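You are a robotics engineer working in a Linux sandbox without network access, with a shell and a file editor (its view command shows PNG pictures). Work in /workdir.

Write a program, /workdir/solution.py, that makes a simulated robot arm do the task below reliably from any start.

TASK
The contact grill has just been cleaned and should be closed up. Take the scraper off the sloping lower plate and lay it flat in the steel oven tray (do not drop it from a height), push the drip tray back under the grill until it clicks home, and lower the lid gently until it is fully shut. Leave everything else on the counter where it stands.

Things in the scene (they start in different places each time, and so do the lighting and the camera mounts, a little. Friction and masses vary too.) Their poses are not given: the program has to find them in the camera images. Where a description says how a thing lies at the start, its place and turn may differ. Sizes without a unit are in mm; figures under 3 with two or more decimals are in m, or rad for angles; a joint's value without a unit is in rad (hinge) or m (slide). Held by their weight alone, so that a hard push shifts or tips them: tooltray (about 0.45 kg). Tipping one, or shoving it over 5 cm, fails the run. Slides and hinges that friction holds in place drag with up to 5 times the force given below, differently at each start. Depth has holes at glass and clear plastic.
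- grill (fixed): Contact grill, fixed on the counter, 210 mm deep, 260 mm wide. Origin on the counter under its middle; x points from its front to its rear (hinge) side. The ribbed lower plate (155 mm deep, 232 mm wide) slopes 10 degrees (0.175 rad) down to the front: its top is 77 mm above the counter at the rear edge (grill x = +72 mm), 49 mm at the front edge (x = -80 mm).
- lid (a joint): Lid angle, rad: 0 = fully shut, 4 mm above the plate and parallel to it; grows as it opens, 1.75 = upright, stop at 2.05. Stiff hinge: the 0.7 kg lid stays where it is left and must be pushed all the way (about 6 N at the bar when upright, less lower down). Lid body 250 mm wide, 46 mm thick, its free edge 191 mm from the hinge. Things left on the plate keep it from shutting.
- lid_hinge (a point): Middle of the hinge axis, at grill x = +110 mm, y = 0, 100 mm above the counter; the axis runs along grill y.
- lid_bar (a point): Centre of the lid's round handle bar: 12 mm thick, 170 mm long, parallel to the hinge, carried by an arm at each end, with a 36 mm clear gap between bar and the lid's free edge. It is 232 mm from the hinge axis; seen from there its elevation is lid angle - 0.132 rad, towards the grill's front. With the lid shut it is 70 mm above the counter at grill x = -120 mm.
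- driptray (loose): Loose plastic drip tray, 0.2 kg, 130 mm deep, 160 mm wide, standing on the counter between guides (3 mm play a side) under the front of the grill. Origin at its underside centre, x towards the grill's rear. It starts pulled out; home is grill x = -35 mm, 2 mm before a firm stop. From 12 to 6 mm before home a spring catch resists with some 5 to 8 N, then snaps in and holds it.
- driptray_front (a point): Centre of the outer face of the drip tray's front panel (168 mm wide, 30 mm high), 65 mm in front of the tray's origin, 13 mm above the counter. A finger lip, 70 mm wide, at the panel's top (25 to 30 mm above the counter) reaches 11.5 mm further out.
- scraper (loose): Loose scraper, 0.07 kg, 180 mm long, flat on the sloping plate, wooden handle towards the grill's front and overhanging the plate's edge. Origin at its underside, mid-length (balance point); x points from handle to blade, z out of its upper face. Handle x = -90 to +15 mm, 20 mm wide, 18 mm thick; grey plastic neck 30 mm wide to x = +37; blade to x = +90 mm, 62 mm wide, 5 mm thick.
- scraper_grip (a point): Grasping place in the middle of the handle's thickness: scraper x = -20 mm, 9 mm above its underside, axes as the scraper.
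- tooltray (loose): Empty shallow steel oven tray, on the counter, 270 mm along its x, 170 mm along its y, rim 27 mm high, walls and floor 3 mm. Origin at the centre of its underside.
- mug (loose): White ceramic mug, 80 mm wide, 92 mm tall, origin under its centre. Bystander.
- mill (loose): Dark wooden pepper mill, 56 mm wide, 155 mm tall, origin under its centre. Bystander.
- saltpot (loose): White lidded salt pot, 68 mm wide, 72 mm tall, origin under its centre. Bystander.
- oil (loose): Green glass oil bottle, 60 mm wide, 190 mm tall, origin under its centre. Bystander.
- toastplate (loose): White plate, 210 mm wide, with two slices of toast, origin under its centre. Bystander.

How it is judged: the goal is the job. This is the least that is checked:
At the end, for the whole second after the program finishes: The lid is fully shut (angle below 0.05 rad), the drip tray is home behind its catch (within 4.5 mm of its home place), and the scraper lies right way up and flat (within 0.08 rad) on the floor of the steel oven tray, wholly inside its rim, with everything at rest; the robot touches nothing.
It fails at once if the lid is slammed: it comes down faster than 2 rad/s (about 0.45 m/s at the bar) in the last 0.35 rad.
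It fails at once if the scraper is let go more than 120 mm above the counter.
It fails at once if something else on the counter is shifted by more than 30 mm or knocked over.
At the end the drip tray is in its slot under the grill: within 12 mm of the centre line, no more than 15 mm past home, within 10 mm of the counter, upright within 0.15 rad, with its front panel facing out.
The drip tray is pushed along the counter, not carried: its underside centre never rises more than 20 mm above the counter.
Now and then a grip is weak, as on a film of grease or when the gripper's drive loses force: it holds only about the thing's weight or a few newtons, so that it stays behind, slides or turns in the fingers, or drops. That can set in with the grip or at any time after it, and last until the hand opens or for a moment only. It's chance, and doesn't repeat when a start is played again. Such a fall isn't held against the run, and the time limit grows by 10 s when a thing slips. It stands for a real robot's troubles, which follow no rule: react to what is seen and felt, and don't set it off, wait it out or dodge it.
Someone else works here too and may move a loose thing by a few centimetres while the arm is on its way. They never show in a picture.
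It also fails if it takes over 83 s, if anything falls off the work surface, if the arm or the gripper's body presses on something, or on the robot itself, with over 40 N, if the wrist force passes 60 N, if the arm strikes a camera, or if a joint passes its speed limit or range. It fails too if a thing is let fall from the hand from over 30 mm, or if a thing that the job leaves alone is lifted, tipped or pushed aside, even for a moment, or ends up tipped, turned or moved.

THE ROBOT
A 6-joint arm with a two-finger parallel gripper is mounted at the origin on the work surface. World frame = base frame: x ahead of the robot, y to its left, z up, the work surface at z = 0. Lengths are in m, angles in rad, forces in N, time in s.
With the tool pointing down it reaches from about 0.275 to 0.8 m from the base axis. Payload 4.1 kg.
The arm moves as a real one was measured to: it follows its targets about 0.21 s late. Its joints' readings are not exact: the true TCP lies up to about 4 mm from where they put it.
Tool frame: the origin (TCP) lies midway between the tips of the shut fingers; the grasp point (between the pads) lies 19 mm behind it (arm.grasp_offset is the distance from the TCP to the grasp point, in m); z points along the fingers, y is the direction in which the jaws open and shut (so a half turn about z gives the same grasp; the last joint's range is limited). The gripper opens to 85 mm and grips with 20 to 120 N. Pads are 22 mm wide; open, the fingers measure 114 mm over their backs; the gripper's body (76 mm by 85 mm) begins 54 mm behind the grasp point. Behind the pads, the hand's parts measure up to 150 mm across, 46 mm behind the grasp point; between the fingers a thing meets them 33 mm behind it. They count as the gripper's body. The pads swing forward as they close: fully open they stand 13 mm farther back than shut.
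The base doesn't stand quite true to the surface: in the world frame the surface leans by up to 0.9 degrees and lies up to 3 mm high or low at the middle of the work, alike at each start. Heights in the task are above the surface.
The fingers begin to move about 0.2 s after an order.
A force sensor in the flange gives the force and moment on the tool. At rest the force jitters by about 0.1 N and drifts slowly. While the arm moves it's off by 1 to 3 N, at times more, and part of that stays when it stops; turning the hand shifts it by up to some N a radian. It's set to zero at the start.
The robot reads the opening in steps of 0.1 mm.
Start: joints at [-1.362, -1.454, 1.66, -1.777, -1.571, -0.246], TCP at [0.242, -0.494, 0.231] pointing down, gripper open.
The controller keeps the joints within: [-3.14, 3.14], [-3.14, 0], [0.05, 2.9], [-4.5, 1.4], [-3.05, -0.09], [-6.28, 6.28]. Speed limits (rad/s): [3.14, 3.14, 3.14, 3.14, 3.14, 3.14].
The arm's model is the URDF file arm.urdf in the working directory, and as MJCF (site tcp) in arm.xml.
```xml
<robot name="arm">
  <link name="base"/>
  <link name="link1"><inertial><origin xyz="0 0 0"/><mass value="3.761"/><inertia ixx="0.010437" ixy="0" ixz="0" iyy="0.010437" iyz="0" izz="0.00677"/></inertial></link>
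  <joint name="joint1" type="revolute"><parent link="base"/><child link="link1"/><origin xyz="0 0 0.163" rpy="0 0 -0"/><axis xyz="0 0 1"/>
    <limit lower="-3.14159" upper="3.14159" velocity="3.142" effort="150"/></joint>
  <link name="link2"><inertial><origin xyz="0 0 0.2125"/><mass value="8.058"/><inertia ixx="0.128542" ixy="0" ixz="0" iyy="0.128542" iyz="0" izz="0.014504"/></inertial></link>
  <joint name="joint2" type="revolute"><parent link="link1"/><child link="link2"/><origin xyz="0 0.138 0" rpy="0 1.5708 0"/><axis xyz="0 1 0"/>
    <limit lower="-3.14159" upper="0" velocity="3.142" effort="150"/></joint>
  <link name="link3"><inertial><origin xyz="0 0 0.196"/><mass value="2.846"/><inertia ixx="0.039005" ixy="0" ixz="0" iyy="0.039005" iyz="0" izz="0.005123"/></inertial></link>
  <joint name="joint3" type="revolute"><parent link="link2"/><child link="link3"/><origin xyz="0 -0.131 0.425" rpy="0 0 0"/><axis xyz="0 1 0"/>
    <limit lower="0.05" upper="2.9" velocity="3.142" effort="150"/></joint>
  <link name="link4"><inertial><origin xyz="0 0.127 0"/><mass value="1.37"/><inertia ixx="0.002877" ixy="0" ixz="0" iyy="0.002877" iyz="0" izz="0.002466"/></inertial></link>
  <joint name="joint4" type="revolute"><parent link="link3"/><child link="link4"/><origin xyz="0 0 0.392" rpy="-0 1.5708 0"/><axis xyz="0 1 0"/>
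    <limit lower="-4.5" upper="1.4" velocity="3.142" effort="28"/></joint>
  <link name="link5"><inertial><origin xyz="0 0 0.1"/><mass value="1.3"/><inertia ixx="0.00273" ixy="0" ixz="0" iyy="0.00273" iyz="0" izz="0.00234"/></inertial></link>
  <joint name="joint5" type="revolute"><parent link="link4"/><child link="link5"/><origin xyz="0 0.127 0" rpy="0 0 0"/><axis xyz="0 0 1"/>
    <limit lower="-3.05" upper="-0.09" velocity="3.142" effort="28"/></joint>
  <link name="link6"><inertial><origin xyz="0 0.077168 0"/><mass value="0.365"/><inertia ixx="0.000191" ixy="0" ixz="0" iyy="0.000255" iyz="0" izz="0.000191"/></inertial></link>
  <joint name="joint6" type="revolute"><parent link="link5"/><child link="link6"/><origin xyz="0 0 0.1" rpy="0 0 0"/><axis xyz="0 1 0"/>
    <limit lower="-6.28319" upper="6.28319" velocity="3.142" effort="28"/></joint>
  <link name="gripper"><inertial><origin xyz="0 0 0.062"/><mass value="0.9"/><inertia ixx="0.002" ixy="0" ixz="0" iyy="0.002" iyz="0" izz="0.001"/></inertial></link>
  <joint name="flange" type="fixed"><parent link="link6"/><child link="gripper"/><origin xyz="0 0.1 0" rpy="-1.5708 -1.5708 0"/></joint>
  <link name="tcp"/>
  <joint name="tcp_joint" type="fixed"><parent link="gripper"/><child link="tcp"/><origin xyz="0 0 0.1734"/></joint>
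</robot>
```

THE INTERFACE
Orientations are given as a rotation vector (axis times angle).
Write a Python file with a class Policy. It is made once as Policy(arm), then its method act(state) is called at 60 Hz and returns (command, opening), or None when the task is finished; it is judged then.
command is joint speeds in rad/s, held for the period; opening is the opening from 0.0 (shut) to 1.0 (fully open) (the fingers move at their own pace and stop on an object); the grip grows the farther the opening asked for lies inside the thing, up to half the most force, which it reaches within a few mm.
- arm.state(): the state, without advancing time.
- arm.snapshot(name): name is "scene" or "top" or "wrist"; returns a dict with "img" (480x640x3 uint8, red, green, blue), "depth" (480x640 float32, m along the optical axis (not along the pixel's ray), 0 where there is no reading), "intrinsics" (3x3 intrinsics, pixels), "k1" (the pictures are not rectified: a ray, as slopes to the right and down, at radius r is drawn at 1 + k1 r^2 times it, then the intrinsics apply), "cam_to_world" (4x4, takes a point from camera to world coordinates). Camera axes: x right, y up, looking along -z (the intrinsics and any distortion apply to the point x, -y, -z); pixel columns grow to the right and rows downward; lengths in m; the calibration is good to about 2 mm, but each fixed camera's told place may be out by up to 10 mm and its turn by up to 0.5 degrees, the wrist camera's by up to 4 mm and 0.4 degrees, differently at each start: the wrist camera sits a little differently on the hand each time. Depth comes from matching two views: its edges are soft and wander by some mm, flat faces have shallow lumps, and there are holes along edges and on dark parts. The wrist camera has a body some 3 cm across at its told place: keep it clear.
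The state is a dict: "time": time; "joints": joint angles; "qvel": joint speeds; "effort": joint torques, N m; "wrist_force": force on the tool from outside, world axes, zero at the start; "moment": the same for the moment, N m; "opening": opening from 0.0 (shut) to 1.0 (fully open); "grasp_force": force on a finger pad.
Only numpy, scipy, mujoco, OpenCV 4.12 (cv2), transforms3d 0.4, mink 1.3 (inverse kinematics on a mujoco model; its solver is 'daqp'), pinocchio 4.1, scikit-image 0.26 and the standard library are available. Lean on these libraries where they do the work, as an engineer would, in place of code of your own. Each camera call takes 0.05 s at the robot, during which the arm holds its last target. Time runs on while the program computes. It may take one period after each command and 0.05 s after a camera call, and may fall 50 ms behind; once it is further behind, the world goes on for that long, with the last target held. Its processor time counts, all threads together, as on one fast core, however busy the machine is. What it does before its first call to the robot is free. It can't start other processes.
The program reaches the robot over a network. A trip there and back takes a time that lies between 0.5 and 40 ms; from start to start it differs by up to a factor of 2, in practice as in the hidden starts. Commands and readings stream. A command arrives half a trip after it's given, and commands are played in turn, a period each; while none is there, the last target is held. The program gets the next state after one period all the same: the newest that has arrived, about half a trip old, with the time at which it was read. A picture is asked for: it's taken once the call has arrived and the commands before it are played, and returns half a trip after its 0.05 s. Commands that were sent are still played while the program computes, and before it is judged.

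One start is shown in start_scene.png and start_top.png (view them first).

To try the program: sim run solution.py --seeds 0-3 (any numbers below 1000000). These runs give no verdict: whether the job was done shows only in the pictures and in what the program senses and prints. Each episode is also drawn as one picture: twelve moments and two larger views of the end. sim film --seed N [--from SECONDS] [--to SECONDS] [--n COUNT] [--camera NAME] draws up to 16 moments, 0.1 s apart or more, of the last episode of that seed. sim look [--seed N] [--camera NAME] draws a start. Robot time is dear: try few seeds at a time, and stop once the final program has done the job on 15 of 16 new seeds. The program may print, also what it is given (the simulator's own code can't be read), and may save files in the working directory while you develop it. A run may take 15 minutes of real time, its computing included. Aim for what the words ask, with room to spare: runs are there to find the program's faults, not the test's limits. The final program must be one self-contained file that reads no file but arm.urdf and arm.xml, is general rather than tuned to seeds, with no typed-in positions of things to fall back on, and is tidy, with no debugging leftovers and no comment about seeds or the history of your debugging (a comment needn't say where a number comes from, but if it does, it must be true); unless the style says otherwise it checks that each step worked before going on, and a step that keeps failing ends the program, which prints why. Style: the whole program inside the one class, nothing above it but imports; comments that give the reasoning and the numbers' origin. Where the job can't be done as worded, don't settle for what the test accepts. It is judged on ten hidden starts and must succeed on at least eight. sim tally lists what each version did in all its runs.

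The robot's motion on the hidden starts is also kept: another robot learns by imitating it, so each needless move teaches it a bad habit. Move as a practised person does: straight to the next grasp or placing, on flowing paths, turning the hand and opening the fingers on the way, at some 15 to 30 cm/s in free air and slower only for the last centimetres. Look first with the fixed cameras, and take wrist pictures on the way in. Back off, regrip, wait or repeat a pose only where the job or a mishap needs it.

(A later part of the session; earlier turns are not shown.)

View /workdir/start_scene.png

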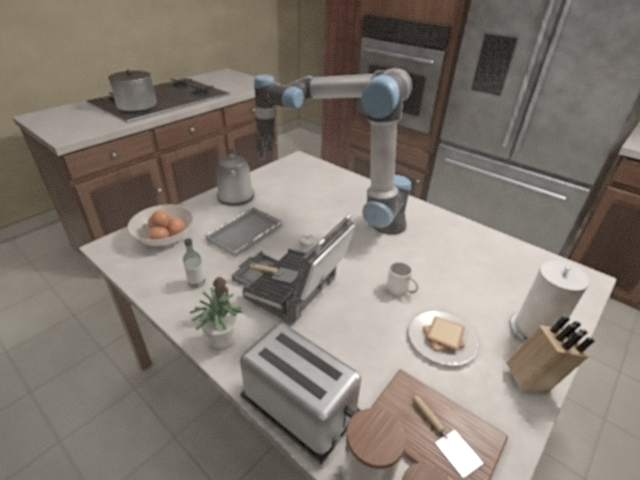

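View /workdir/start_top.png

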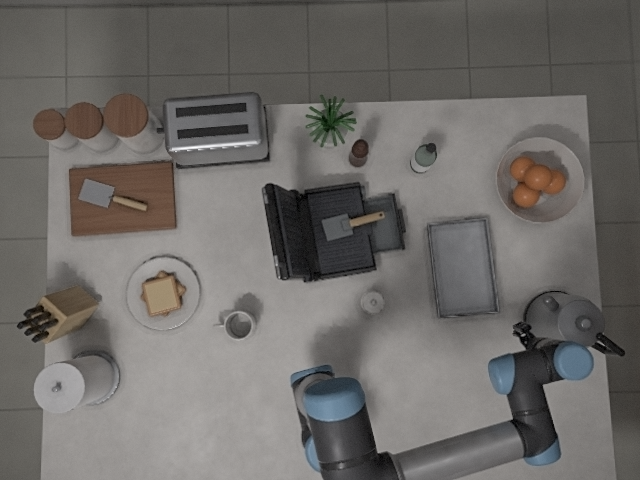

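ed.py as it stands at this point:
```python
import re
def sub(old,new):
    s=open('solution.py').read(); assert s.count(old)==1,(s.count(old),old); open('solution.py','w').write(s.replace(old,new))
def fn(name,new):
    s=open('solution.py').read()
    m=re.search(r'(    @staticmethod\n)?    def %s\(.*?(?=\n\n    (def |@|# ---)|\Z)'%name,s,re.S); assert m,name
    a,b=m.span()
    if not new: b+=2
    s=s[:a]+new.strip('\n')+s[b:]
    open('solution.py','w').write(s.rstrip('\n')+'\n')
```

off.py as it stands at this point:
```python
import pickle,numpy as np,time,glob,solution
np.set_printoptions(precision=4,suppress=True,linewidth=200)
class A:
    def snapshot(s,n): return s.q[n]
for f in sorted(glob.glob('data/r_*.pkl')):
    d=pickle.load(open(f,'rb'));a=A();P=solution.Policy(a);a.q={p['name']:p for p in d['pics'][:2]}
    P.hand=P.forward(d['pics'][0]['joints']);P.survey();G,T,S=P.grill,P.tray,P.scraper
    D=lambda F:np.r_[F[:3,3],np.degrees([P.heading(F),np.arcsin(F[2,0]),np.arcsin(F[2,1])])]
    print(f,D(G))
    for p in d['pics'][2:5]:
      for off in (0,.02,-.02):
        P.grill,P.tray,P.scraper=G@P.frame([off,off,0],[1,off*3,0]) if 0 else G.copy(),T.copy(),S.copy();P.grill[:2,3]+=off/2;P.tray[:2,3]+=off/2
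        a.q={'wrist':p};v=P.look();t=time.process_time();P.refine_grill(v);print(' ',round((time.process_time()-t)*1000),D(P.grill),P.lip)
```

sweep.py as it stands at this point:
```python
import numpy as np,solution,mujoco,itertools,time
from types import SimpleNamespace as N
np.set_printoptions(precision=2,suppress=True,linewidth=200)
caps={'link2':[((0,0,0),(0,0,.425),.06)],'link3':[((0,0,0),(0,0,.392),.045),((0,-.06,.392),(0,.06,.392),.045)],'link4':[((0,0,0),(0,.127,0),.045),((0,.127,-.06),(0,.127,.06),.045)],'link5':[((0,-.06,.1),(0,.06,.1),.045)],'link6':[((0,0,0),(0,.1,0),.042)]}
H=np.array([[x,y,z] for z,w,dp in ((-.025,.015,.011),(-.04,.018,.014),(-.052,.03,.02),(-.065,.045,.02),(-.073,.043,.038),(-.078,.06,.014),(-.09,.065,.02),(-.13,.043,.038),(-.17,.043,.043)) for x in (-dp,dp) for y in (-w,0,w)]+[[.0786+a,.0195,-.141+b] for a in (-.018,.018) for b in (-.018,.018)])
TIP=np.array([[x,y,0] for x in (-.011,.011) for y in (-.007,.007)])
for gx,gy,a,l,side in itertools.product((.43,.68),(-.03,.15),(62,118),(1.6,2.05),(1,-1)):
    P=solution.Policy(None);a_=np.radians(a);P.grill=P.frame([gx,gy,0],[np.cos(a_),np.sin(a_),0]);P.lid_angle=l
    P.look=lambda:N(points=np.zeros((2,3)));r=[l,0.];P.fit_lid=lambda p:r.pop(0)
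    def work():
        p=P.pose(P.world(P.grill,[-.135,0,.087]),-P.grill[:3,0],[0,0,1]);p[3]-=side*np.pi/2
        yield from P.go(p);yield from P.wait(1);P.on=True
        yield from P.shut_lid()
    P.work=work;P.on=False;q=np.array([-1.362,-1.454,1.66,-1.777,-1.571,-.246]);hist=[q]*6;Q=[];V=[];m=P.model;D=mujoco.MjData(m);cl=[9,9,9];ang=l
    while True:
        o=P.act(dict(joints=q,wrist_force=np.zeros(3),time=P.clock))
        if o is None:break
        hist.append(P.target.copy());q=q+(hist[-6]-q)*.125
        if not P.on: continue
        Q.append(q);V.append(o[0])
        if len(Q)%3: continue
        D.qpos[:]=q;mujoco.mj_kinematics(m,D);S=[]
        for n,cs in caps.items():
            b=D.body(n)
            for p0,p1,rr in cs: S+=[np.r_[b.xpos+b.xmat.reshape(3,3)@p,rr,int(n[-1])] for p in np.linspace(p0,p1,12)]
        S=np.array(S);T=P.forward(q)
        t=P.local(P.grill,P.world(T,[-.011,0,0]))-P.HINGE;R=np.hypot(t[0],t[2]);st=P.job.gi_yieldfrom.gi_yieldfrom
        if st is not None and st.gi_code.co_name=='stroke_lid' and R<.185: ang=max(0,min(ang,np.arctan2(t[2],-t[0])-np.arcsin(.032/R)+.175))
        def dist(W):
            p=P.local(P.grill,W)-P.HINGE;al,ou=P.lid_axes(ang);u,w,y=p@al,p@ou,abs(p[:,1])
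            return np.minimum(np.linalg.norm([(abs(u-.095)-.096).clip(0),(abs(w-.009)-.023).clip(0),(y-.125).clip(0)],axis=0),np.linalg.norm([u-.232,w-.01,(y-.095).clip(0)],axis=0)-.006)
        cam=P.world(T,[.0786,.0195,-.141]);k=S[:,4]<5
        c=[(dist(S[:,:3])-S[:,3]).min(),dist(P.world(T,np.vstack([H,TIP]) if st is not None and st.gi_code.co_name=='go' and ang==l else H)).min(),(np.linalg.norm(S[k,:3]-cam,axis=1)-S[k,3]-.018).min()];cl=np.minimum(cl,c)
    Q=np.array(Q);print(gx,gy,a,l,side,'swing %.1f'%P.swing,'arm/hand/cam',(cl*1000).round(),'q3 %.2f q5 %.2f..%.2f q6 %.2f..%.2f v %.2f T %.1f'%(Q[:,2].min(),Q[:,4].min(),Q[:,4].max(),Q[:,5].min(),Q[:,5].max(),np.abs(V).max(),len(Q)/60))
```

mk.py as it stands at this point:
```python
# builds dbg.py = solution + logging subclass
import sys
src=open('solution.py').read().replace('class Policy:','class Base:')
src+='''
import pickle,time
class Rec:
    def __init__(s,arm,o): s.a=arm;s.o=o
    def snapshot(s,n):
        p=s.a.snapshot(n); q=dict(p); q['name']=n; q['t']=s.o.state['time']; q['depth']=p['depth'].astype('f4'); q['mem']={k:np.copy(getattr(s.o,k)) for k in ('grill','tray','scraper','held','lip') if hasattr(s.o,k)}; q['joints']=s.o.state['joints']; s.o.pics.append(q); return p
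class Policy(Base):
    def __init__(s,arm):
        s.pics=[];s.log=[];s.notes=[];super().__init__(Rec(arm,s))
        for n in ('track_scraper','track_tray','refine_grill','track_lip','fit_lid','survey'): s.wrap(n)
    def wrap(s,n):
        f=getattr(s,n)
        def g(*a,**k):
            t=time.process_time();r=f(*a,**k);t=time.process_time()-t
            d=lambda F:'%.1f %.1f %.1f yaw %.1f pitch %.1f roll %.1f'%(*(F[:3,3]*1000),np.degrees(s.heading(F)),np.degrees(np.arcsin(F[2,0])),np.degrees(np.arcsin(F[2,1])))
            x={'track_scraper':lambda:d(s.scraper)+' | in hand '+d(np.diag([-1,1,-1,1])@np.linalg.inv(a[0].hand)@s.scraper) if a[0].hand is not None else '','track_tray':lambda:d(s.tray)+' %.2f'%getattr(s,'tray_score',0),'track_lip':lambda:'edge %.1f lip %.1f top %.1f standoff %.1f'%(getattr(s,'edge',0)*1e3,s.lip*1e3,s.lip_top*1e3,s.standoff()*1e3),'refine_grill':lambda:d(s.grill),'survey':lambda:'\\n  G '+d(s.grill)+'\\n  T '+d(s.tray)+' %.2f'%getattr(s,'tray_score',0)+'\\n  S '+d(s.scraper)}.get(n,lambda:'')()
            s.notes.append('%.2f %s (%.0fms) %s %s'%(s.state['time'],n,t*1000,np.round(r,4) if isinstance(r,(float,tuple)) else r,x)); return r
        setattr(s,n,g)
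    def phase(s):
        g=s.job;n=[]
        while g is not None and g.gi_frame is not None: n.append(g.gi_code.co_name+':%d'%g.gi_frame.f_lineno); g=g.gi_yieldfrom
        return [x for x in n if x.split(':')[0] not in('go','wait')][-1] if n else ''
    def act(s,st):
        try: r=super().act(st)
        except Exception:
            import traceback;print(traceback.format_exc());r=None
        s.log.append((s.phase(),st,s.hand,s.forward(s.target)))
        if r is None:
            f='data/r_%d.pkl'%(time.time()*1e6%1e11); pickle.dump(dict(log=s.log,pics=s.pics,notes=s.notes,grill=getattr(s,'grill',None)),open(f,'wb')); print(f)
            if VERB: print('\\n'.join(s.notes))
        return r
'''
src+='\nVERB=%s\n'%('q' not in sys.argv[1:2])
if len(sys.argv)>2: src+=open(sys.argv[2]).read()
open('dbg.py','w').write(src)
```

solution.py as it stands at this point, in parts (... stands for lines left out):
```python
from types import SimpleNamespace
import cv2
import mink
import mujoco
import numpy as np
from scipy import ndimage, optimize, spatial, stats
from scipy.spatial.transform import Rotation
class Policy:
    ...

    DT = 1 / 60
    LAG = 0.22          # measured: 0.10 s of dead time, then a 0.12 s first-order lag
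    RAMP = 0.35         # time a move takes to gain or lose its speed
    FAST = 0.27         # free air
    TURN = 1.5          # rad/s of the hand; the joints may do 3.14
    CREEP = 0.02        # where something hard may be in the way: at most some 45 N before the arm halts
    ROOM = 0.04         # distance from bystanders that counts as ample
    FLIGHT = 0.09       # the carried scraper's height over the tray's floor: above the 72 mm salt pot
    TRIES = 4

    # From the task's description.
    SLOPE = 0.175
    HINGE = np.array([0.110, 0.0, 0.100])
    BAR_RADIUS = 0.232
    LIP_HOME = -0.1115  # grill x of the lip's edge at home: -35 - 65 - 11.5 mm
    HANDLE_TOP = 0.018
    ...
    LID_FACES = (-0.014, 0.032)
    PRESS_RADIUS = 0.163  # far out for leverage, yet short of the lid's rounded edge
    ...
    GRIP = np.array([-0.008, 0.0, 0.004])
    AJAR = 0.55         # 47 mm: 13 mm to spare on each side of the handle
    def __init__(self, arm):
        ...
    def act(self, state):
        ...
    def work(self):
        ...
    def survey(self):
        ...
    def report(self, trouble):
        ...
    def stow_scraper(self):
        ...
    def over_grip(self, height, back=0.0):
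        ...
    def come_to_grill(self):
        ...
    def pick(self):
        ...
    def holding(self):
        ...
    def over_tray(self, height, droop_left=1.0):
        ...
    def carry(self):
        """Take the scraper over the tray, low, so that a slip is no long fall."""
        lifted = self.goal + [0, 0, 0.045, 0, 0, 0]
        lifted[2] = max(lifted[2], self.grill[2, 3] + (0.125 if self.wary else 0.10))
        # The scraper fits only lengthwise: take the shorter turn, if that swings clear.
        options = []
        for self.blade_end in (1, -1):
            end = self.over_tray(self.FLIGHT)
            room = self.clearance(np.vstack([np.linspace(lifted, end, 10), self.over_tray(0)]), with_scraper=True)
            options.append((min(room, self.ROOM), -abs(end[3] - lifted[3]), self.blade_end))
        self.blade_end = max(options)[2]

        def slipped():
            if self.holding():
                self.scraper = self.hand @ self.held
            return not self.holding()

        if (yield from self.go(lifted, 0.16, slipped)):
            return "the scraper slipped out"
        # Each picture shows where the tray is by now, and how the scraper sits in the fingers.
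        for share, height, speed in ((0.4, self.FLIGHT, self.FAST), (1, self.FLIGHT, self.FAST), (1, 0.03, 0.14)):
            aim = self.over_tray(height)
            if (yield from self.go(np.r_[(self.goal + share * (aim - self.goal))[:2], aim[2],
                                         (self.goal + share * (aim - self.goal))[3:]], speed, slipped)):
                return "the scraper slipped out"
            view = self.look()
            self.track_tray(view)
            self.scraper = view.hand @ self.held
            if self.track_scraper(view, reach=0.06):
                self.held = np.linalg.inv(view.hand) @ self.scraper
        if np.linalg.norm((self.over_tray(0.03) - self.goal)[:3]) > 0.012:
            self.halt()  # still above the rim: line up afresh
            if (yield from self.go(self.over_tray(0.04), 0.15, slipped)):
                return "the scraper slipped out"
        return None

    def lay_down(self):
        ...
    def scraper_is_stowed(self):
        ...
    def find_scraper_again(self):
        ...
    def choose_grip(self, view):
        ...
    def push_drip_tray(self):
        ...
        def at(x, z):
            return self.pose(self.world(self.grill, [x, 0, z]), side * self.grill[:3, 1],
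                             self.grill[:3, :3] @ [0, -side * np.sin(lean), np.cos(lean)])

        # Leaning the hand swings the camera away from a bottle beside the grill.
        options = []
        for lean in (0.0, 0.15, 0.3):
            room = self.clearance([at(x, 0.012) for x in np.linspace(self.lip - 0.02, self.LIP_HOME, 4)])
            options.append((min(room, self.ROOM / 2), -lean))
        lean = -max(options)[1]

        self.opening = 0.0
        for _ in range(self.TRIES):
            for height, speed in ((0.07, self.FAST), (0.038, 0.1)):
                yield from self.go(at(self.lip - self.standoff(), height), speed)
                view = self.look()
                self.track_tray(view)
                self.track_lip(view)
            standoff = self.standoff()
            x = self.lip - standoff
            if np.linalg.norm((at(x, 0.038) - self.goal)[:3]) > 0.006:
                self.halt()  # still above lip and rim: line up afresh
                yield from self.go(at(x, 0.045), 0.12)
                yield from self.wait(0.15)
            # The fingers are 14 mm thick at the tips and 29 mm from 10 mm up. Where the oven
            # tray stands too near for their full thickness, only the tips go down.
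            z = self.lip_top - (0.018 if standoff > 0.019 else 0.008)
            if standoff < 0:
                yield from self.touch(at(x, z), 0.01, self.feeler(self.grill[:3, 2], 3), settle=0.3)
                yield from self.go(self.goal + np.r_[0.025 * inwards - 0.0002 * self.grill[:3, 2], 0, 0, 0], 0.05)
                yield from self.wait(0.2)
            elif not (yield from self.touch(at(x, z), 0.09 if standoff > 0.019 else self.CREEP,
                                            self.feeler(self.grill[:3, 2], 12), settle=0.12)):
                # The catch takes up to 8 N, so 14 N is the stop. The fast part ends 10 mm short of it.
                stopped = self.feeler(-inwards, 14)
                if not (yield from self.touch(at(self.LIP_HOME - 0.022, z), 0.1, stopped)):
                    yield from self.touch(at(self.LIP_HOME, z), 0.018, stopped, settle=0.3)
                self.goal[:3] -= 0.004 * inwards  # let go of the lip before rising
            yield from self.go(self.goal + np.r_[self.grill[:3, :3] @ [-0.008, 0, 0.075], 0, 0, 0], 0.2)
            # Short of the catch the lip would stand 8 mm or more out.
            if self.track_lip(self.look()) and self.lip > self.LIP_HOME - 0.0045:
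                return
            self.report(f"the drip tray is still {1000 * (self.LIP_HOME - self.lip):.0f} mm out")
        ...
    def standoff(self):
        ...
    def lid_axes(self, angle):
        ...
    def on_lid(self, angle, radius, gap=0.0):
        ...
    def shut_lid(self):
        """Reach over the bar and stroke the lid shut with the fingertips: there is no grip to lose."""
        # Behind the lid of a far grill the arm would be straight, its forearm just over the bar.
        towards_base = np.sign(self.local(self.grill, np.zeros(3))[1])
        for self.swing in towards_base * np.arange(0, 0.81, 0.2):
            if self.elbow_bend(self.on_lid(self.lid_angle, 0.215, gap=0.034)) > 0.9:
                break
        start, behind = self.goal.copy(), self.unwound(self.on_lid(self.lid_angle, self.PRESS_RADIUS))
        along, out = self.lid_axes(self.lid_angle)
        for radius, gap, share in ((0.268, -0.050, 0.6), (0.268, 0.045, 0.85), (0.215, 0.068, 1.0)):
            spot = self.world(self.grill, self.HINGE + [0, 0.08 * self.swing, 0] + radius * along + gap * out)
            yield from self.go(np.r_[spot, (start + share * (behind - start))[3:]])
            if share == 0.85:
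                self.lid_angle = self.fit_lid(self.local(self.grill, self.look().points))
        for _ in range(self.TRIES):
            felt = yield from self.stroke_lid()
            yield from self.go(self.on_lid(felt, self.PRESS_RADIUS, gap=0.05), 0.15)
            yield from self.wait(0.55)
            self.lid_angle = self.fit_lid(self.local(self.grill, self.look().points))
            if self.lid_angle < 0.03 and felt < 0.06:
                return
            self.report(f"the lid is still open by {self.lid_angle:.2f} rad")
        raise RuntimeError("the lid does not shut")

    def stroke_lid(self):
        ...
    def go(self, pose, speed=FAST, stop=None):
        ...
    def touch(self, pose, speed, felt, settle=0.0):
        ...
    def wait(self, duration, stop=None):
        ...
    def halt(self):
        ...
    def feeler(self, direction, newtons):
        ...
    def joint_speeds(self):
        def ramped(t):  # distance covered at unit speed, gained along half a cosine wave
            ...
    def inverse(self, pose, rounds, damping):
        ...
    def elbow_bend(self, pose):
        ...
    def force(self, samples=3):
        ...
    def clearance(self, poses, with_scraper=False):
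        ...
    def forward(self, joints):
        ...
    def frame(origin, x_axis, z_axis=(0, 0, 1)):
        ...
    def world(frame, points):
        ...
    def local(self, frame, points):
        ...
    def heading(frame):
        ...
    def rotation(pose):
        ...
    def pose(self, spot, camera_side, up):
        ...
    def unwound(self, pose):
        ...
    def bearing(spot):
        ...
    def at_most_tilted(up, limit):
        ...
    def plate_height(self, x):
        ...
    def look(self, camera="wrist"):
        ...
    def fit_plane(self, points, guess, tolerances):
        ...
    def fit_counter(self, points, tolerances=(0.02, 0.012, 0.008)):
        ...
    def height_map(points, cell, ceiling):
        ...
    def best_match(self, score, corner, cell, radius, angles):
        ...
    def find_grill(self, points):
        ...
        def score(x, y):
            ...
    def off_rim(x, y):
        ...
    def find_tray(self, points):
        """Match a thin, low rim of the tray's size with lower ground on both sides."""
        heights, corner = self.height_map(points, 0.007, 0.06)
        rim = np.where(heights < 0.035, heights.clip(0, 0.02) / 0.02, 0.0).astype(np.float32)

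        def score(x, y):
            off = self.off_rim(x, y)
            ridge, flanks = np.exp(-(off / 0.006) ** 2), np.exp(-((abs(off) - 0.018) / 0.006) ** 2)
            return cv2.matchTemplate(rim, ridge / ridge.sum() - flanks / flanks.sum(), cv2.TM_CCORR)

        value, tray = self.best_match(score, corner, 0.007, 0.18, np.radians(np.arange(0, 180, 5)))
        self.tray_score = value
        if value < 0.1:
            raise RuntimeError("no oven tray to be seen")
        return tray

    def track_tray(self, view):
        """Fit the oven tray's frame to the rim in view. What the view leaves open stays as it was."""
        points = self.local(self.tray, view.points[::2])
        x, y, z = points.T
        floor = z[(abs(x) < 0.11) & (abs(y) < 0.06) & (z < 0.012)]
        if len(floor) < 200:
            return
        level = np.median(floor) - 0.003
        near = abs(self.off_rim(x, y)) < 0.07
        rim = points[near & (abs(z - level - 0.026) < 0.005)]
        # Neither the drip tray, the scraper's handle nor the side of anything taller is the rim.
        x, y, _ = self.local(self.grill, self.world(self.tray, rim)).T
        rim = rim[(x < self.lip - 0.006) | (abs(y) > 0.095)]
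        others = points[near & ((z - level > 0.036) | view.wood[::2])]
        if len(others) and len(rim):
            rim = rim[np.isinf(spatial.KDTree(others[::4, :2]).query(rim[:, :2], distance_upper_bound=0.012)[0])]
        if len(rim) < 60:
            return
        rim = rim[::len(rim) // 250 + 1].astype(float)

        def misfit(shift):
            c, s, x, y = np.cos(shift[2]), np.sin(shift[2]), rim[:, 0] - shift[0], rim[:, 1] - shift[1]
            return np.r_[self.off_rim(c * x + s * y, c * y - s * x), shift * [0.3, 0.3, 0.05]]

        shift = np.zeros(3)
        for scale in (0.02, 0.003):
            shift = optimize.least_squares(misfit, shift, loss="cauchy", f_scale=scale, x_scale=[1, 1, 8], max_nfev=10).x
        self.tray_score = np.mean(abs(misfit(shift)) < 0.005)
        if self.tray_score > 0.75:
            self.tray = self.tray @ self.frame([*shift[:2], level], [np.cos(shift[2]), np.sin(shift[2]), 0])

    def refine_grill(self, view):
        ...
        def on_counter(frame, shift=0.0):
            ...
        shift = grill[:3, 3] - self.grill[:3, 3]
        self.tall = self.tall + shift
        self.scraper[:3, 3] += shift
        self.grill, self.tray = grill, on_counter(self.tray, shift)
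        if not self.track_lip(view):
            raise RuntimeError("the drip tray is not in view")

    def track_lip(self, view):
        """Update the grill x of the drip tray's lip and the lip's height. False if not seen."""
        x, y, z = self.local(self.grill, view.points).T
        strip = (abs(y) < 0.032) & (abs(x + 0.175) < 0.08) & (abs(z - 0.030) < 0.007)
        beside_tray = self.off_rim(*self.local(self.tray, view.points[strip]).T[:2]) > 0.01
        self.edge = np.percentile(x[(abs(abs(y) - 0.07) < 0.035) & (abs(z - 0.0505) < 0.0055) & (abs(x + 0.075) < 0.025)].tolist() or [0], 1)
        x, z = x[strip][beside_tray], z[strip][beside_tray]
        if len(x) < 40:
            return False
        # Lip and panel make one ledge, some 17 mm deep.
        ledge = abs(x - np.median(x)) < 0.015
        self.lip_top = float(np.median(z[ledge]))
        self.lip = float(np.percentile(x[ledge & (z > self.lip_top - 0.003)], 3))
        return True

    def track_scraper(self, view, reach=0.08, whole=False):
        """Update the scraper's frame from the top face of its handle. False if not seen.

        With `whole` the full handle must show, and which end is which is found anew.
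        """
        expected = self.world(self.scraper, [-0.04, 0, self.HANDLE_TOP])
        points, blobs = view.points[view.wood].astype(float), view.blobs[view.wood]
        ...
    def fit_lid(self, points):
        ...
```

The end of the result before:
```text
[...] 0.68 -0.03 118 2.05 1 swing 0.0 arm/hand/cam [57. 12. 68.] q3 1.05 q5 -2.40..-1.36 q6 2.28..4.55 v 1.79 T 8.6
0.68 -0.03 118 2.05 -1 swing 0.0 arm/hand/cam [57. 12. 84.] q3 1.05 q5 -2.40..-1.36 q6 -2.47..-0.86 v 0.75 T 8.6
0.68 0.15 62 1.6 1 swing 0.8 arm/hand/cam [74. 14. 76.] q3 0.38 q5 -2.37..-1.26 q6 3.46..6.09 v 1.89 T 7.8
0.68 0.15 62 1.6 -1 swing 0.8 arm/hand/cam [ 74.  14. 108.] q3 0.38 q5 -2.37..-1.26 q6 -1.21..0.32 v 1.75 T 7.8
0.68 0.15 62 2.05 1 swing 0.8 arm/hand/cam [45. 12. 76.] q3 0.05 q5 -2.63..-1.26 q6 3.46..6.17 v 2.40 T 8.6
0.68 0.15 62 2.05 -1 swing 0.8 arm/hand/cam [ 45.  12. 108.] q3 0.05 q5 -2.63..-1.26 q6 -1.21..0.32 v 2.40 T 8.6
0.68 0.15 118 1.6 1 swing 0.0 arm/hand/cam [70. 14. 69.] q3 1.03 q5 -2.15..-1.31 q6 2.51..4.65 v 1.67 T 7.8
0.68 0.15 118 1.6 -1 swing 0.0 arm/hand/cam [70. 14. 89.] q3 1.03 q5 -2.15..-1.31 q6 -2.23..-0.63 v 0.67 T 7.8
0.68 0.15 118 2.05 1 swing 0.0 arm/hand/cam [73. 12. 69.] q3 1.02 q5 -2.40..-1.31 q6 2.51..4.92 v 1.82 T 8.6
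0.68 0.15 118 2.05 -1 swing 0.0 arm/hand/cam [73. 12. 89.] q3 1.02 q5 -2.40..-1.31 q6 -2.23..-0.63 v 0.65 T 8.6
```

```bash
cd /workdir; cat > e4.py <<'E'
from ed import *
sub('''        # The scraper fits only lengthwise: take the shorter turn, if that swings clear.
''','''        # The scraper fits only lengthwise. The lid needs a second quarter turn the same way, so
        # neither way is shorter in all: take the one that unwinds the last joint, if it swings clear.
''')
sub("options.append((min(room, self.ROOM), -abs(end[3] - lifted[3]), self.blade_end))","options.append((min(room, self.ROOM), -abs(self.last_joint(end)), self.blade_end))")
sub("ROOM = 0.04 ","ROOM = 0.025")
sub("min(room, self.ROOM / 2)","min(room, self.ROOM)")
fn('unwound','''
    def last_joint(self, pose):
        """Roughly the last joint's angle at a pose: it makes up for the yaw and the base's turn."""
        base_turn = np.arctan2(pose[1], pose[0]) - np.arctan2(self.hand[1, 3], self.hand[0, 3])
        return self.target[5] - (pose[3] - self.heading_sent) + base_turn

    def unwound(self, pose):
        """The same pose, reached by turning the other way if the last joint (+-6.28) might run out."""
        angle = self.last_joint(pose)
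        return pose + [0, 0, 0, 2 * np.pi * np.sign(angle) * (abs(angle) > 5.5), 0, 0]
''')
fn('bearing','')
sub("np.arange(0, 0.81, 0.2)","np.arange(0, 1.01, 0.2)")
sub("gap=0.034)) > 0.9","gap=0.034)) > 0.8")
sub('''        along, out = self.lid_axes(self.lid_angle)
        for radius, gap, share in ((0.268, -0.050, 0.6), (0.268, 0.045, 0.85), (0.215, 0.068, 1.0)):
''','''        for radius, gap, share in ((0.268, -0.050, 0.6), (0.268, 0.045, 0.85), (0.215, 0.066, 1.0)):
            along, out = self.lid_axes(self.lid_angle)
''')
E
python e4.py; sed -i 's/(.43,.68),(-.03,.15),(62,118),(1.6,2.05),(1,-1)/(.43,.67),(.15,),(65,80,118),(1.6,2.05),(1,-1)/' sweep.py; python sweep.py | grep -v Done
cat > off.py <<'E'
import pickle,numpy as np,time,glob,solution
np.set_printoptions(precision=1,suppress=True,linewidth=200)
class A:
    def snapshot(s,n): return s.q[n]
for f in sorted(glob.glob('data/r_*.pkl')):
    d=pickle.load(open(f,'rb'));a=A();P=solution.Policy(a);a.q={p['name']:p for p in d['pics'][:2]}
    P.hand=P.forward(d['pics'][0]['joints']);P.survey()
    D=lambda F:np.r_[F[:3,3]*1e3,np.degrees([P.heading(F)])]
    print(f)
    for i,p in enumerate(d['pics'][2:-2]):
        a.q={'wrist':p};v=P.look()
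        if i==0:P.refine_grill(v)
        P.tray_score=0;P.track_tray(v);r=P.track_lip(v);print('  %.1f'%p['t'],D(P.tray),round(P.tray_score,2),r,np.array([P.edge,P.lip,P.lip-P.edge])*1e3)
E
python off.py
```

```text
0.43 0.15 65 1.6 1 swing 0.0 arm/hand/cam [79. 14. 73.] q3 0.98 q5 -1.93..-1.25 q6 3.28..5.67 v 1.67 T 7.8
0.43 0.15 65 1.6 -1 swing 0.0 arm/hand/cam [ 79.  14. 104.] q3 0.98 q5 -1.93..-1.25 q6 -1.44..0.14 v 1.16 T 7.8
0.43 0.15 65 2.05 1 swing 0.6 arm/hand/cam [84. 12. 73.] q3 0.88 q5 -2.37..-1.25 q6 3.28..6.25 v 1.86 T 8.6
0.43 0.15 65 2.05 -1 swing 0.6 arm/hand/cam [ 84.  12. 105.] q3 0.88 q5 -2.37..-1.25 q6 -1.42..0.24 v 1.11 T 8.6
0.43 0.15 80 1.6 1 swing 0.0 arm/hand/cam [79. 14. 70.] q3 1.15 q5 -2.00..-1.25 q6 3.02..5.50 v 1.79 T 7.8
0.43 0.15 80 1.6 -1 swing 0.0 arm/hand/cam [79. 14. 99.] q3 1.15 q5 -2.00..-1.25 q6 -1.72..-0.12 v 0.91 T 7.8
0.43 0.15 80 2.05 1 swing 0.2 arm/hand/cam [91. 12. 70.] q3 0.91 q5 -2.21..-1.25 q6 3.02..5.83 v 1.80 T 8.6
0.43 0.15 80 2.05 -1 swing 0.2 arm/hand/cam [91. 12. 99.] q3 0.91 q5 -2.21..-1.25 q6 -1.73..-0.09 v 1.09 T 8.6
0.43 0.15 118 1.6 1 swing 0.0 arm/hand/cam [64. 14. 69.] q3 1.60 q5 -2.14..-1.32 q6 2.44..4.92 v 2.01 T 7.8
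0.43 0.15 118 1.6 -1 swing 0.0 arm/hand/cam [64. 14. 87.] q3 1.60 q5 -2.14..-1.32 q6 -2.31..-0.70 v 0.83 T 7.8
0.43 0.15 118 2.05 1 swing 0.0 arm/hand/cam [92. 12. 69.] q3 1.48 q5 -2.32..-1.33 q6 2.44..5.29 v 2.08 T 8.6
0.43 0.15 118 2.05 -1 swing 0.0 arm/hand/cam [92. 12. 87.] q3 1.48 q5 -2.32..-1.33 q6 -2.31..-0.70 v 0.75 T 8.6
0.67 0.15 65 1.6 1 swing 1.0 arm/hand/cam [72. 14. 49.] q3 0.75 q5 -2.50..-1.26 q6 -1.27..3.40 v 1.23 T 9.0
0.67 0.15 65 1.6 -1 swing 1.0 arm/hand/cam [ 71.  14. 107.] q3 0.78 q5 -2.50..-1.26 q6 -1.27..0.26 v 1.15 T 7.8
0.67 0.15 65 2.05 1 swing 1.0 arm/hand/cam [33. 12. 32.] q3 0.23 q5 -2.79..-1.26 q6 -1.27..3.40 v 1.22 T 9.8
0.67 0.15 65 2.05 -1 swing 1.0 arm/hand/cam [ 33.  12. 107.] q3 0.34 q5 -2.78..-1.26 q6 -1.27..0.26 v 1.65 T 8.7
0.67 0.15 80 1.6 1 swing 0.6 arm/hand/cam [76. 14. 71.] q3 0.92 q5 -2.31..-1.24 q6 3.13..5.61 v 1.86 T 7.8
0.67 0.15 80 1.6 -1 swing 0.6 arm/hand/cam [ 76.  14. 102.] q3 0.92 q5 -2.31..-1.24 q6 -1.59..-0.01 v 0.78 T 7.8
0.67 0.15 80 2.05 1 swing 0.8 arm/hand/cam [35. 12. 71.] q3 0.92 q5 -2.70..-1.24 q6 3.13..5.72 v 1.83 T 8.6
0.67 0.15 80 2.05 -1 swing 0.8 arm/hand/cam [ 35.  12. 102.] q3 0.92 q5 -2.70..-1.24 q6 -1.60..-0.01 v 0.80 T 8.6
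0.67 0.15 118 1.6 1 swing 0.0 arm/hand/cam [70. 14. 69.] q3 1.06 q5 -2.15..-1.31 q6 2.51..4.66 v 1.68 T 7.8
0.67 0.15 118 1.6 -1 swing 0.0 arm/hand/cam [70. 14. 89.] q3 1.06 q5 -2.15..-1.31 q6 -2.24..-0.63 v 0.68 T 7.8
0.67 0.15 118 2.05 1 swing 0.0 arm/hand/cam [73. 12. 69.] q3 1.05 q5 -2.40..-1.31 q6 2.51..4.93 v 1.83 T 8.6
0.67 0.15 118 2.05 -1 swing 0.0 arm/hand/cam [73. 12. 89.] q3 1.05 q5 -2.40..-1.31 q6 -2.24..-0.63 v 0.66 T 8.6
data/r_17724717602.pkl
  2.9 [ 412.2 -274.7   -0.9   -1.1] 1.0 True [ -81.6 -156.   -74.4]
  3.3 [ 412.2 -274.7   -0.9   -1.1] 0 True [ -81.5 -155.9  -74.4]
  3.7 [ 412.2 -274.7   -0.9   -1.1] 0 True [ -81.6 -156.1  -74.5]
  5.3 [ 412.2 -274.7   -0.9   -1.1] 0 True [ -81.8 -156.   -74.2]
  6.0 [ 407.9 -273.8   -1.2   -1.1] 1.0 True [ -81.4 -155.2  -73.8]
  6.5 [ 408.5 -272.8   -1.2   -1.3] 1.0 True [ -80.4 -154.2  -73.7]
  8.3 [ 408.6 -272.2   -0.9   -1. ] 1.0 True [   0.  -154.7 -154.7]
  8.9 [ 409.  -272.2   -1.2   -1.1] 1.0 True [ -80.3 -154.2  -73.9]
  9.2 [ 407.7 -270.7   -1.    -1.7] 1.0 True [ -79.3 -153.2  -73.9]
  11.8 [ 407.7 -269.8   -0.4   -1.2] 1.0 True [ -79.4 -105.2  -25.8]
data/r_17725247943.pkl
  3.0 [ 507.4 -382.7    1.2  170. ] 0 True [ -81.  -164.6  -83.6]
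  3.3 [ 507.4 -382.7    1.2  170. ] 0 True [ -80.9 -164.6  -83.7]
  3.7 [ 507.4 -382.7    1.2  170. ] 0 True [ -81.2 -165.   -83.8]
  5.5 [ 507.4 -382.7    1.2  170. ] 0 True [ -81.6 -165.4  -83.8]
  6.4 [ 535.3 -363.9    2.2  169. ] 0.99 True [ -81.4 -166.3  -84.9]
  6.9 [ 535.8 -364.4    2.4  169.1] 1.0 False [   0.  -166.3 -166.3]
  8.8 [ 535.7 -364.7    2.5  168.8] 1.0 False [   0.  -166.3 -166.3]
  9.7 [ 536.1 -362.5    2.4  168.8] 1.0 True [ -82.  -165.2  -83.3]
  10.1 [ 535.8 -361.4    2.4  168.8] 1.0 True [ -80.9 -164.2  -83.3]
  12.7 [ 535.8 -361.4    2.4  168.8] 0 True [ -80.4 -106.8  -26.4]
data/r_17727435279.pkl
  2.9 [ 414.9 -288.5   -1.3  170. ] 0 True [ -81.2 -171.7  -90.5]
  3.2 [ 414.9 -288.5   -1.3  170. ] 0 True [ -81.3 -171.8  -90.6]
  3.6 [ 414.9 -288.5   -1.3  170. ] 0 True [ -81.4 -171.5  -90.2]
  5.3 [ 414.9 -288.5   -1.3  170. ] 0 True [ -81.3 -172.1  -90.8]
  6.0 [ 416.5 -280.    -0.4  169.3] 1.0 False [ -80.5 -172.1  -91.6]
  6.5 [ 417.  -280.3   -0.7  169.2] 1.0 False [ -81.  -172.1  -91. ]
  8.4 [ 417.1 -279.8   -0.1  169.1] 0.99 False [   0.  -172.1 -172.1]
  9.1 [ 415.7 -279.7   -0.   169.3] 1.0 True [ -81.4 -171.7  -90.3]
  9.5 [ 417.2 -279.6    0.4  169.4] 1.0 True [ -81.3 -171.9  -90.6]
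  12.1 [ 417.6 -277.8    0.4  169. ] 1.0 True [ -81.5 -107.5  -26. ]
data/r_17735259114.pkl
  2.5 [ 448.8 -330.5   -2.7  175. ] 0 True [ -81.2 -182.5 -101.3]
  2.9 [ 448.8 -330.5   -2.7  175. ] 0 True [ -81.6 -183.1 -101.6]
  3.3 [ 448.8 -330.5   -2.7  175. ] 0 True [ -81.5 -183.1 -101.6]
  5.0 [ 448.8 -330.5   -2.7  175. ] 0 True [ -81.6 -183.1 -101.5]
  5.6 [ 466.5 -337.2   -3.   176.5] 1.0 True [ -82.2 -183.3 -101.1]
  6.2 [ 467.1 -338.7   -2.7  176.3] 1.0 True [ -83.3 -184.6 -101.3]
  8.0 [ 467.1 -339.1   -2.2  176.3] 1.0 True [   0.  -185.8 -185.8]
  8.5 [ 467.3 -338.4   -2.7  176.5] 1.0 True [ -84.3 -184.7 -100.5]
  8.9 [ 466.8 -337.9   -2.9  176. ] 1.0 True [ -83.4 -184.2 -100.8]
  11.5 [ 466.9 -336.5   -2.3  176. ] 1.0 True [ -83.4 -108.9  -25.5]
```

```bash
cd /workdir; cat > e5.py <<'E'
from ed import *
sub("abs(angle) > 5.5","abs(angle) > 5.3")
fn('track_lip','''
    def track_lip(self, view):
        """Update the drip tray's lip: its grill x, its height, its way from home. False if not seen."""
        x, y, z = self.local(self.grill, view.points).T
        ledge = (abs(y) < 0.032) & (abs(x + 0.175) < 0.08) & (abs(z - 0.030) < 0.007)
        ledge[ledge] = self.off_rim(*self.local(self.tray, view.points[ledge]).T[:2]) > 0.01
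        if ledge.sum() < 40:
            return False
        ledge &= abs(x - np.median(x[ledge])) < 0.015  # lip and panel together are some 17 mm deep
        self.lip_top = float(np.median(z[ledge]))
        self.lip = float(np.percentile(x[ledge & (z > self.lip_top - 0.003)], 3))
        # Measured against the plate's front edge in the same picture, the camera's own error drops out.
        edge = x[(abs(abs(y) - 0.07) < 0.035) & (abs(z - 0.0505) < 0.0055) & (abs(x + 0.075) < 0.025)]
        error = np.percentile(edge, 3) + 0.080 if len(edge) > 100 else 0.0
        self.lip_out = self.LIP_HOME - (self.lip - error)
        return True
''')
sub('''            # Short of the catch the lip would stand 8 mm or more out.
            if self.track_lip(self.look()) and self.lip > self.LIP_HOME - 0.0045:''','''            # A tray that has not snapped in stands 6 mm or more out.
            if self.track_lip(self.look()) and self.lip_out < 0.002:''')
sub("{1000 * (self.LIP_HOME - self.lip):.0f}","{1000 * self.lip_out:.0f}")
sub("        self.tray_score = np.mean(abs(misfit(shift)) < 0.005)\n        if self.tray_score > 0.75:","        if np.mean(abs(misfit(shift)) < 0.005) > 0.75:")
sub("        self.tray_score = value\n","")
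E
python e5.py; sed -i "s/'edge %.1f lip/'out %.1f lip/; s/getattr(s,'edge',0)/getattr(s,'lip_out',0)/; s/'fit_lid','survey')/'fit_lid','survey','choose_grip')/; s/'refine_grill':lambda/'choose_grip':lambda:str((s.grip,s.ajar,s.wary)),'refine_grill':lambda/" mk.py
cat > inj_drop.py <<'E'
class Policy(Policy):
    t0=None;T=float(np.random.default_rng().uniform(0.25,1.6))
    def act(s,st):
        r=super().act(st)
        if r is None: return r
        if s.t0 is None and hasattr(s,'held'): s.t0=st['time'];print('inject drop at',round(s.t0+s.T,2),round(s.T,2))
        if s.t0 is not None and 0<st['time']-s.t0-s.T<.2: return r[0],max(r[1],.27)
        return r
    def push_drip_tray(s):
        yield from s.wait(.5)
    def shut_lid(s):
        yield
E
rm data/r_*; python mk.py v inj_drop.py && sim run dbg.py --seeds 3-6 | grep -v -E "track_tray|track_lip|^      [GTS]|survey|fit_lid"
```

```text
seed 3: ran (8.82 s, 0.95 s of it while the program computed)
  peaks (forces smoothed over 0.04 s; joint_speed as a share of its limit): {'wrist_N': 6.73, 'joint_speed': 0.37}; upsets: ['tooltray was moved 25 mm at 2.0 s']
  printed:
    inject drop at 5.71 1.06
    6.2 s: the scraper slipped out
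    Done: scraper in the oven tray, drip tray home, lid shut.
    data/r_18049899585.pkl
    2.99 refine_grill (24ms) None 490.6 -38.4 -1.0 yaw 97.8 pitch -0.0 roll -0.1
    2.99 track_scraper (4ms) True 487.6 -82.6 54.2 yaw 116.5 pitch 9.4 roll -3.1 | in hand 51.2 -29.8 -140.6 yaw -2.6 pitch 1.0 roll -0.1
    3.33 track_scraper (8ms) True 488.0 -82.5 54.1 yaw 116.4 pitch 9.5 roll -3.1 | in hand 22.9 -4.8 -102.2 yaw -2.7 pitch 0.5 roll 0.1
    3.72 track_scraper (6ms) True 487.9 -83.0 54.1 yaw 116.4 pitch 9.5 roll -2.9 | in hand 9.6 -0.8 -53.0 yaw -0.9 pitch 0.2 roll 0.2
    5.33 track_scraper (4ms) True 491.9 -102.1 91.2 yaw 119.9 pitch 8.9 roll -3.3 | in hand 6.8 0.2 -4.0 yaw -0.1 pitch 0.2 roll 0.0
    5.98 track_scraper (4ms) True 519.6 -255.0 78.3 yaw 150.2 pitch 2.2 roll -3.0 | in hand 7.0 1.5 -18.5 yaw 0.2 pitch 0.0 roll 0.0
    6.96 track_scraper (8ms) True 511.8 -308.2 2.6 yaw 158.8 pitch 0.2 roll -0.2 | in hand 17.1 7.1 -116.2 yaw -10.6 pitch 0.5 roll -0.1
    6.96 choose_grip (8ms) None (array([-0.008,  0.   ,  0.004]), 0.55, np.True_)
seed 4: ran (13.83 s, 0.56 s of it while the program computed)
  peaks (forces smoothed over 0.04 s; joint_speed as a share of its limit): {'wrist_N': 23.58, 'joint_speed': 0.57}
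  printed:
    inject drop at 4.64 0.28
    5.1 s: the scraper slipped out
    Done: scraper in the oven tray, drip tray home, lid shut.
    data/r_18062203130.pkl
    2.73 refine_grill (15ms) None 610.9 -44.4 -5.2 yaw 78.0 pitch 0.0 roll -0.1
    2.73 track_scraper (4ms) True 579.2 -81.8 50.2 yaw 72.4 pitch 10.1 roll 1.0 | in hand 60.5 -23.2 -135.2 yaw -5.7 pitch 0.8 roll 0.4
    3.04 track_scraper (4ms) True 578.7 -82.3 49.8 yaw 72.8 pitch 10.0 roll 0.7 | in hand 20.5 -7.1 -99.9 yaw -2.8 pitch 0.0 roll 0.1
    3.44 track_scraper (4ms) True 579.0 -81.9 50.0 yaw 72.6 pitch 10.0 roll 0.7 | in hand 8.6 -1.6 -51.7 yaw -0.7 pitch -0.1 roll -0.2
    6.07 track_scraper (8ms) True 580.7 -85.9 49.6 yaw 73.7 pitch 10.0 roll 0.6 | in hand 18.6 -15.3 -71.0 yaw -40.3 pitch 3.6 roll 0.4
    6.07 choose_grip (4ms) None (array([-0.008,  0.   ,  0.004]), 0.55, np.False_)
    6.59 track_scraper (2ms) True 580.2 -85.7 49.7 yaw 73.4 pitch 10.0 roll 0.7 | in hand 11.3 -6.8 -65.5 yaw -30.8 pitch 2.8 roll 0.3
    6.97 track_scraper (4ms) True 578.4 -86.9 49.4 yaw 73.3 pitch 10.1 roll 0.8 | in hand 7.5 0.8 -46.9 yaw -7.5 pitch 0.7 roll 0.2
    8.73 track_scraper (4ms) True 570.0 -123.9 89.6 yaw 86.9 pitch 8.9 roll -1.3 | in hand 8.0 0.2 -4.7 yaw 0.2 pitch 0.1 roll 0.1
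    9.57 track_scraper (8ms) True 528.4 -316.7 87.6 yaw 152.7 pitch 0.9 roll -2.9 | in hand 8.1 0.3 -4.6 yaw 0.1 pitch 0.2 roll 0.1
    10.07 track_scraper (7ms) True 512.9 -403.5 75.4 yaw -177.8 pitch -0.0 roll -0.2 | in hand 8.1 0.3 -4.6 yaw 0.1 pitch 0.3 roll 0.1
    11.95 track_scraper (4ms) True 515.7 -404.0 -0.9 yaw -174.9 pitch 0.5 roll 0.0 | in hand 8.0 0.7 -12.8 yaw 0.3 pitch 0.9 roll 0.1
seed 5: ran (9.37 s, 0.78 s of it while the program computed)
  peaks (forces smoothed over 0.04 s; joint_speed as a share of its limit): {'wrist_N': 7.98, 'joint_speed': 0.57}
  printed:
    inject drop at 6.22 1.32
    6.7 s: the scraper slipped out
    Done: scraper in the oven tray, drip tray home, lid shut.
    data/r_18052022299.pkl
    3.23 refine_grill (16ms) None 546.1 84.3 -6.7 yaw 85.9 pitch -0.3 roll 0.1
    3.23 track_scraper (4ms) True 504.5 44.7 49.1 yaw 99.3 pitch 9.5 roll -2.3 | in hand 52.0 -19.2 -138.9 yaw -3.2 pitch 0.5 roll 0.1
    3.57 track_scraper (4ms) True 503.8 44.9 49.3 yaw 100.0 pitch 9.5 roll -2.4 | in hand 14.7 1.0 -100.8 yaw -1.6 pitch -0.0 roll 0.3
    3.94 track_scraper (4ms) True 503.8 44.2 49.5 yaw 99.8 pitch 9.6 roll -2.1 | in hand 6.8 1.2 -53.8 yaw -0.2 pitch 0.0 roll 0.4
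    5.62 track_scraper (4ms) True 494.3 20.5 88.2 yaw 105.8 pitch 8.7 roll -2.8 | in hand 7.5 0.7 -4.0 yaw -0.7 pitch 0.2 roll 0.0
    6.33 track_scraper (4ms) True 432.3 -140.3 88.7 yaw 151.9 pitch 1.5 roll -3.0 | in hand 7.5 1.2 -4.0 yaw -0.3 pitch 0.2 roll 0.0
    7.47 track_scraper (4ms) True 411.1 -204.7 -2.2 yaw 173.8 pitch 0.1 roll 0.1 | in hand -5.7 -12.8 -112.1 yaw -7.5 pitch 0.3 roll -0.2
    7.47 choose_grip (8ms) None (array([-0.008,  0.   ,  0.004]), 0.55, np.True_)
seed 6: stopped at 9.53 s: the force at the wrist passed 60 N (9.53 s, 0.7 s of it while the program computed)
  peaks (forces smoothed over 0.04 s; joint_speed as a share of its limit): {'wrist_N': 61.62, 'joint_speed': 0.33}
  printed:
    inject drop at 5.25 0.52
    5.7 s: the scraper slipped out
seed 3 drawn, picture: /workdir/pics/film_18_3.png
seed 4 drawn, picture: /workdir/pics/film_18_4.png
seed 5 drawn, picture: /workdir/pics/film_18_5.png
seed 6 drawn, picture: /workdir/pics/film_18_6.png
4 run
```

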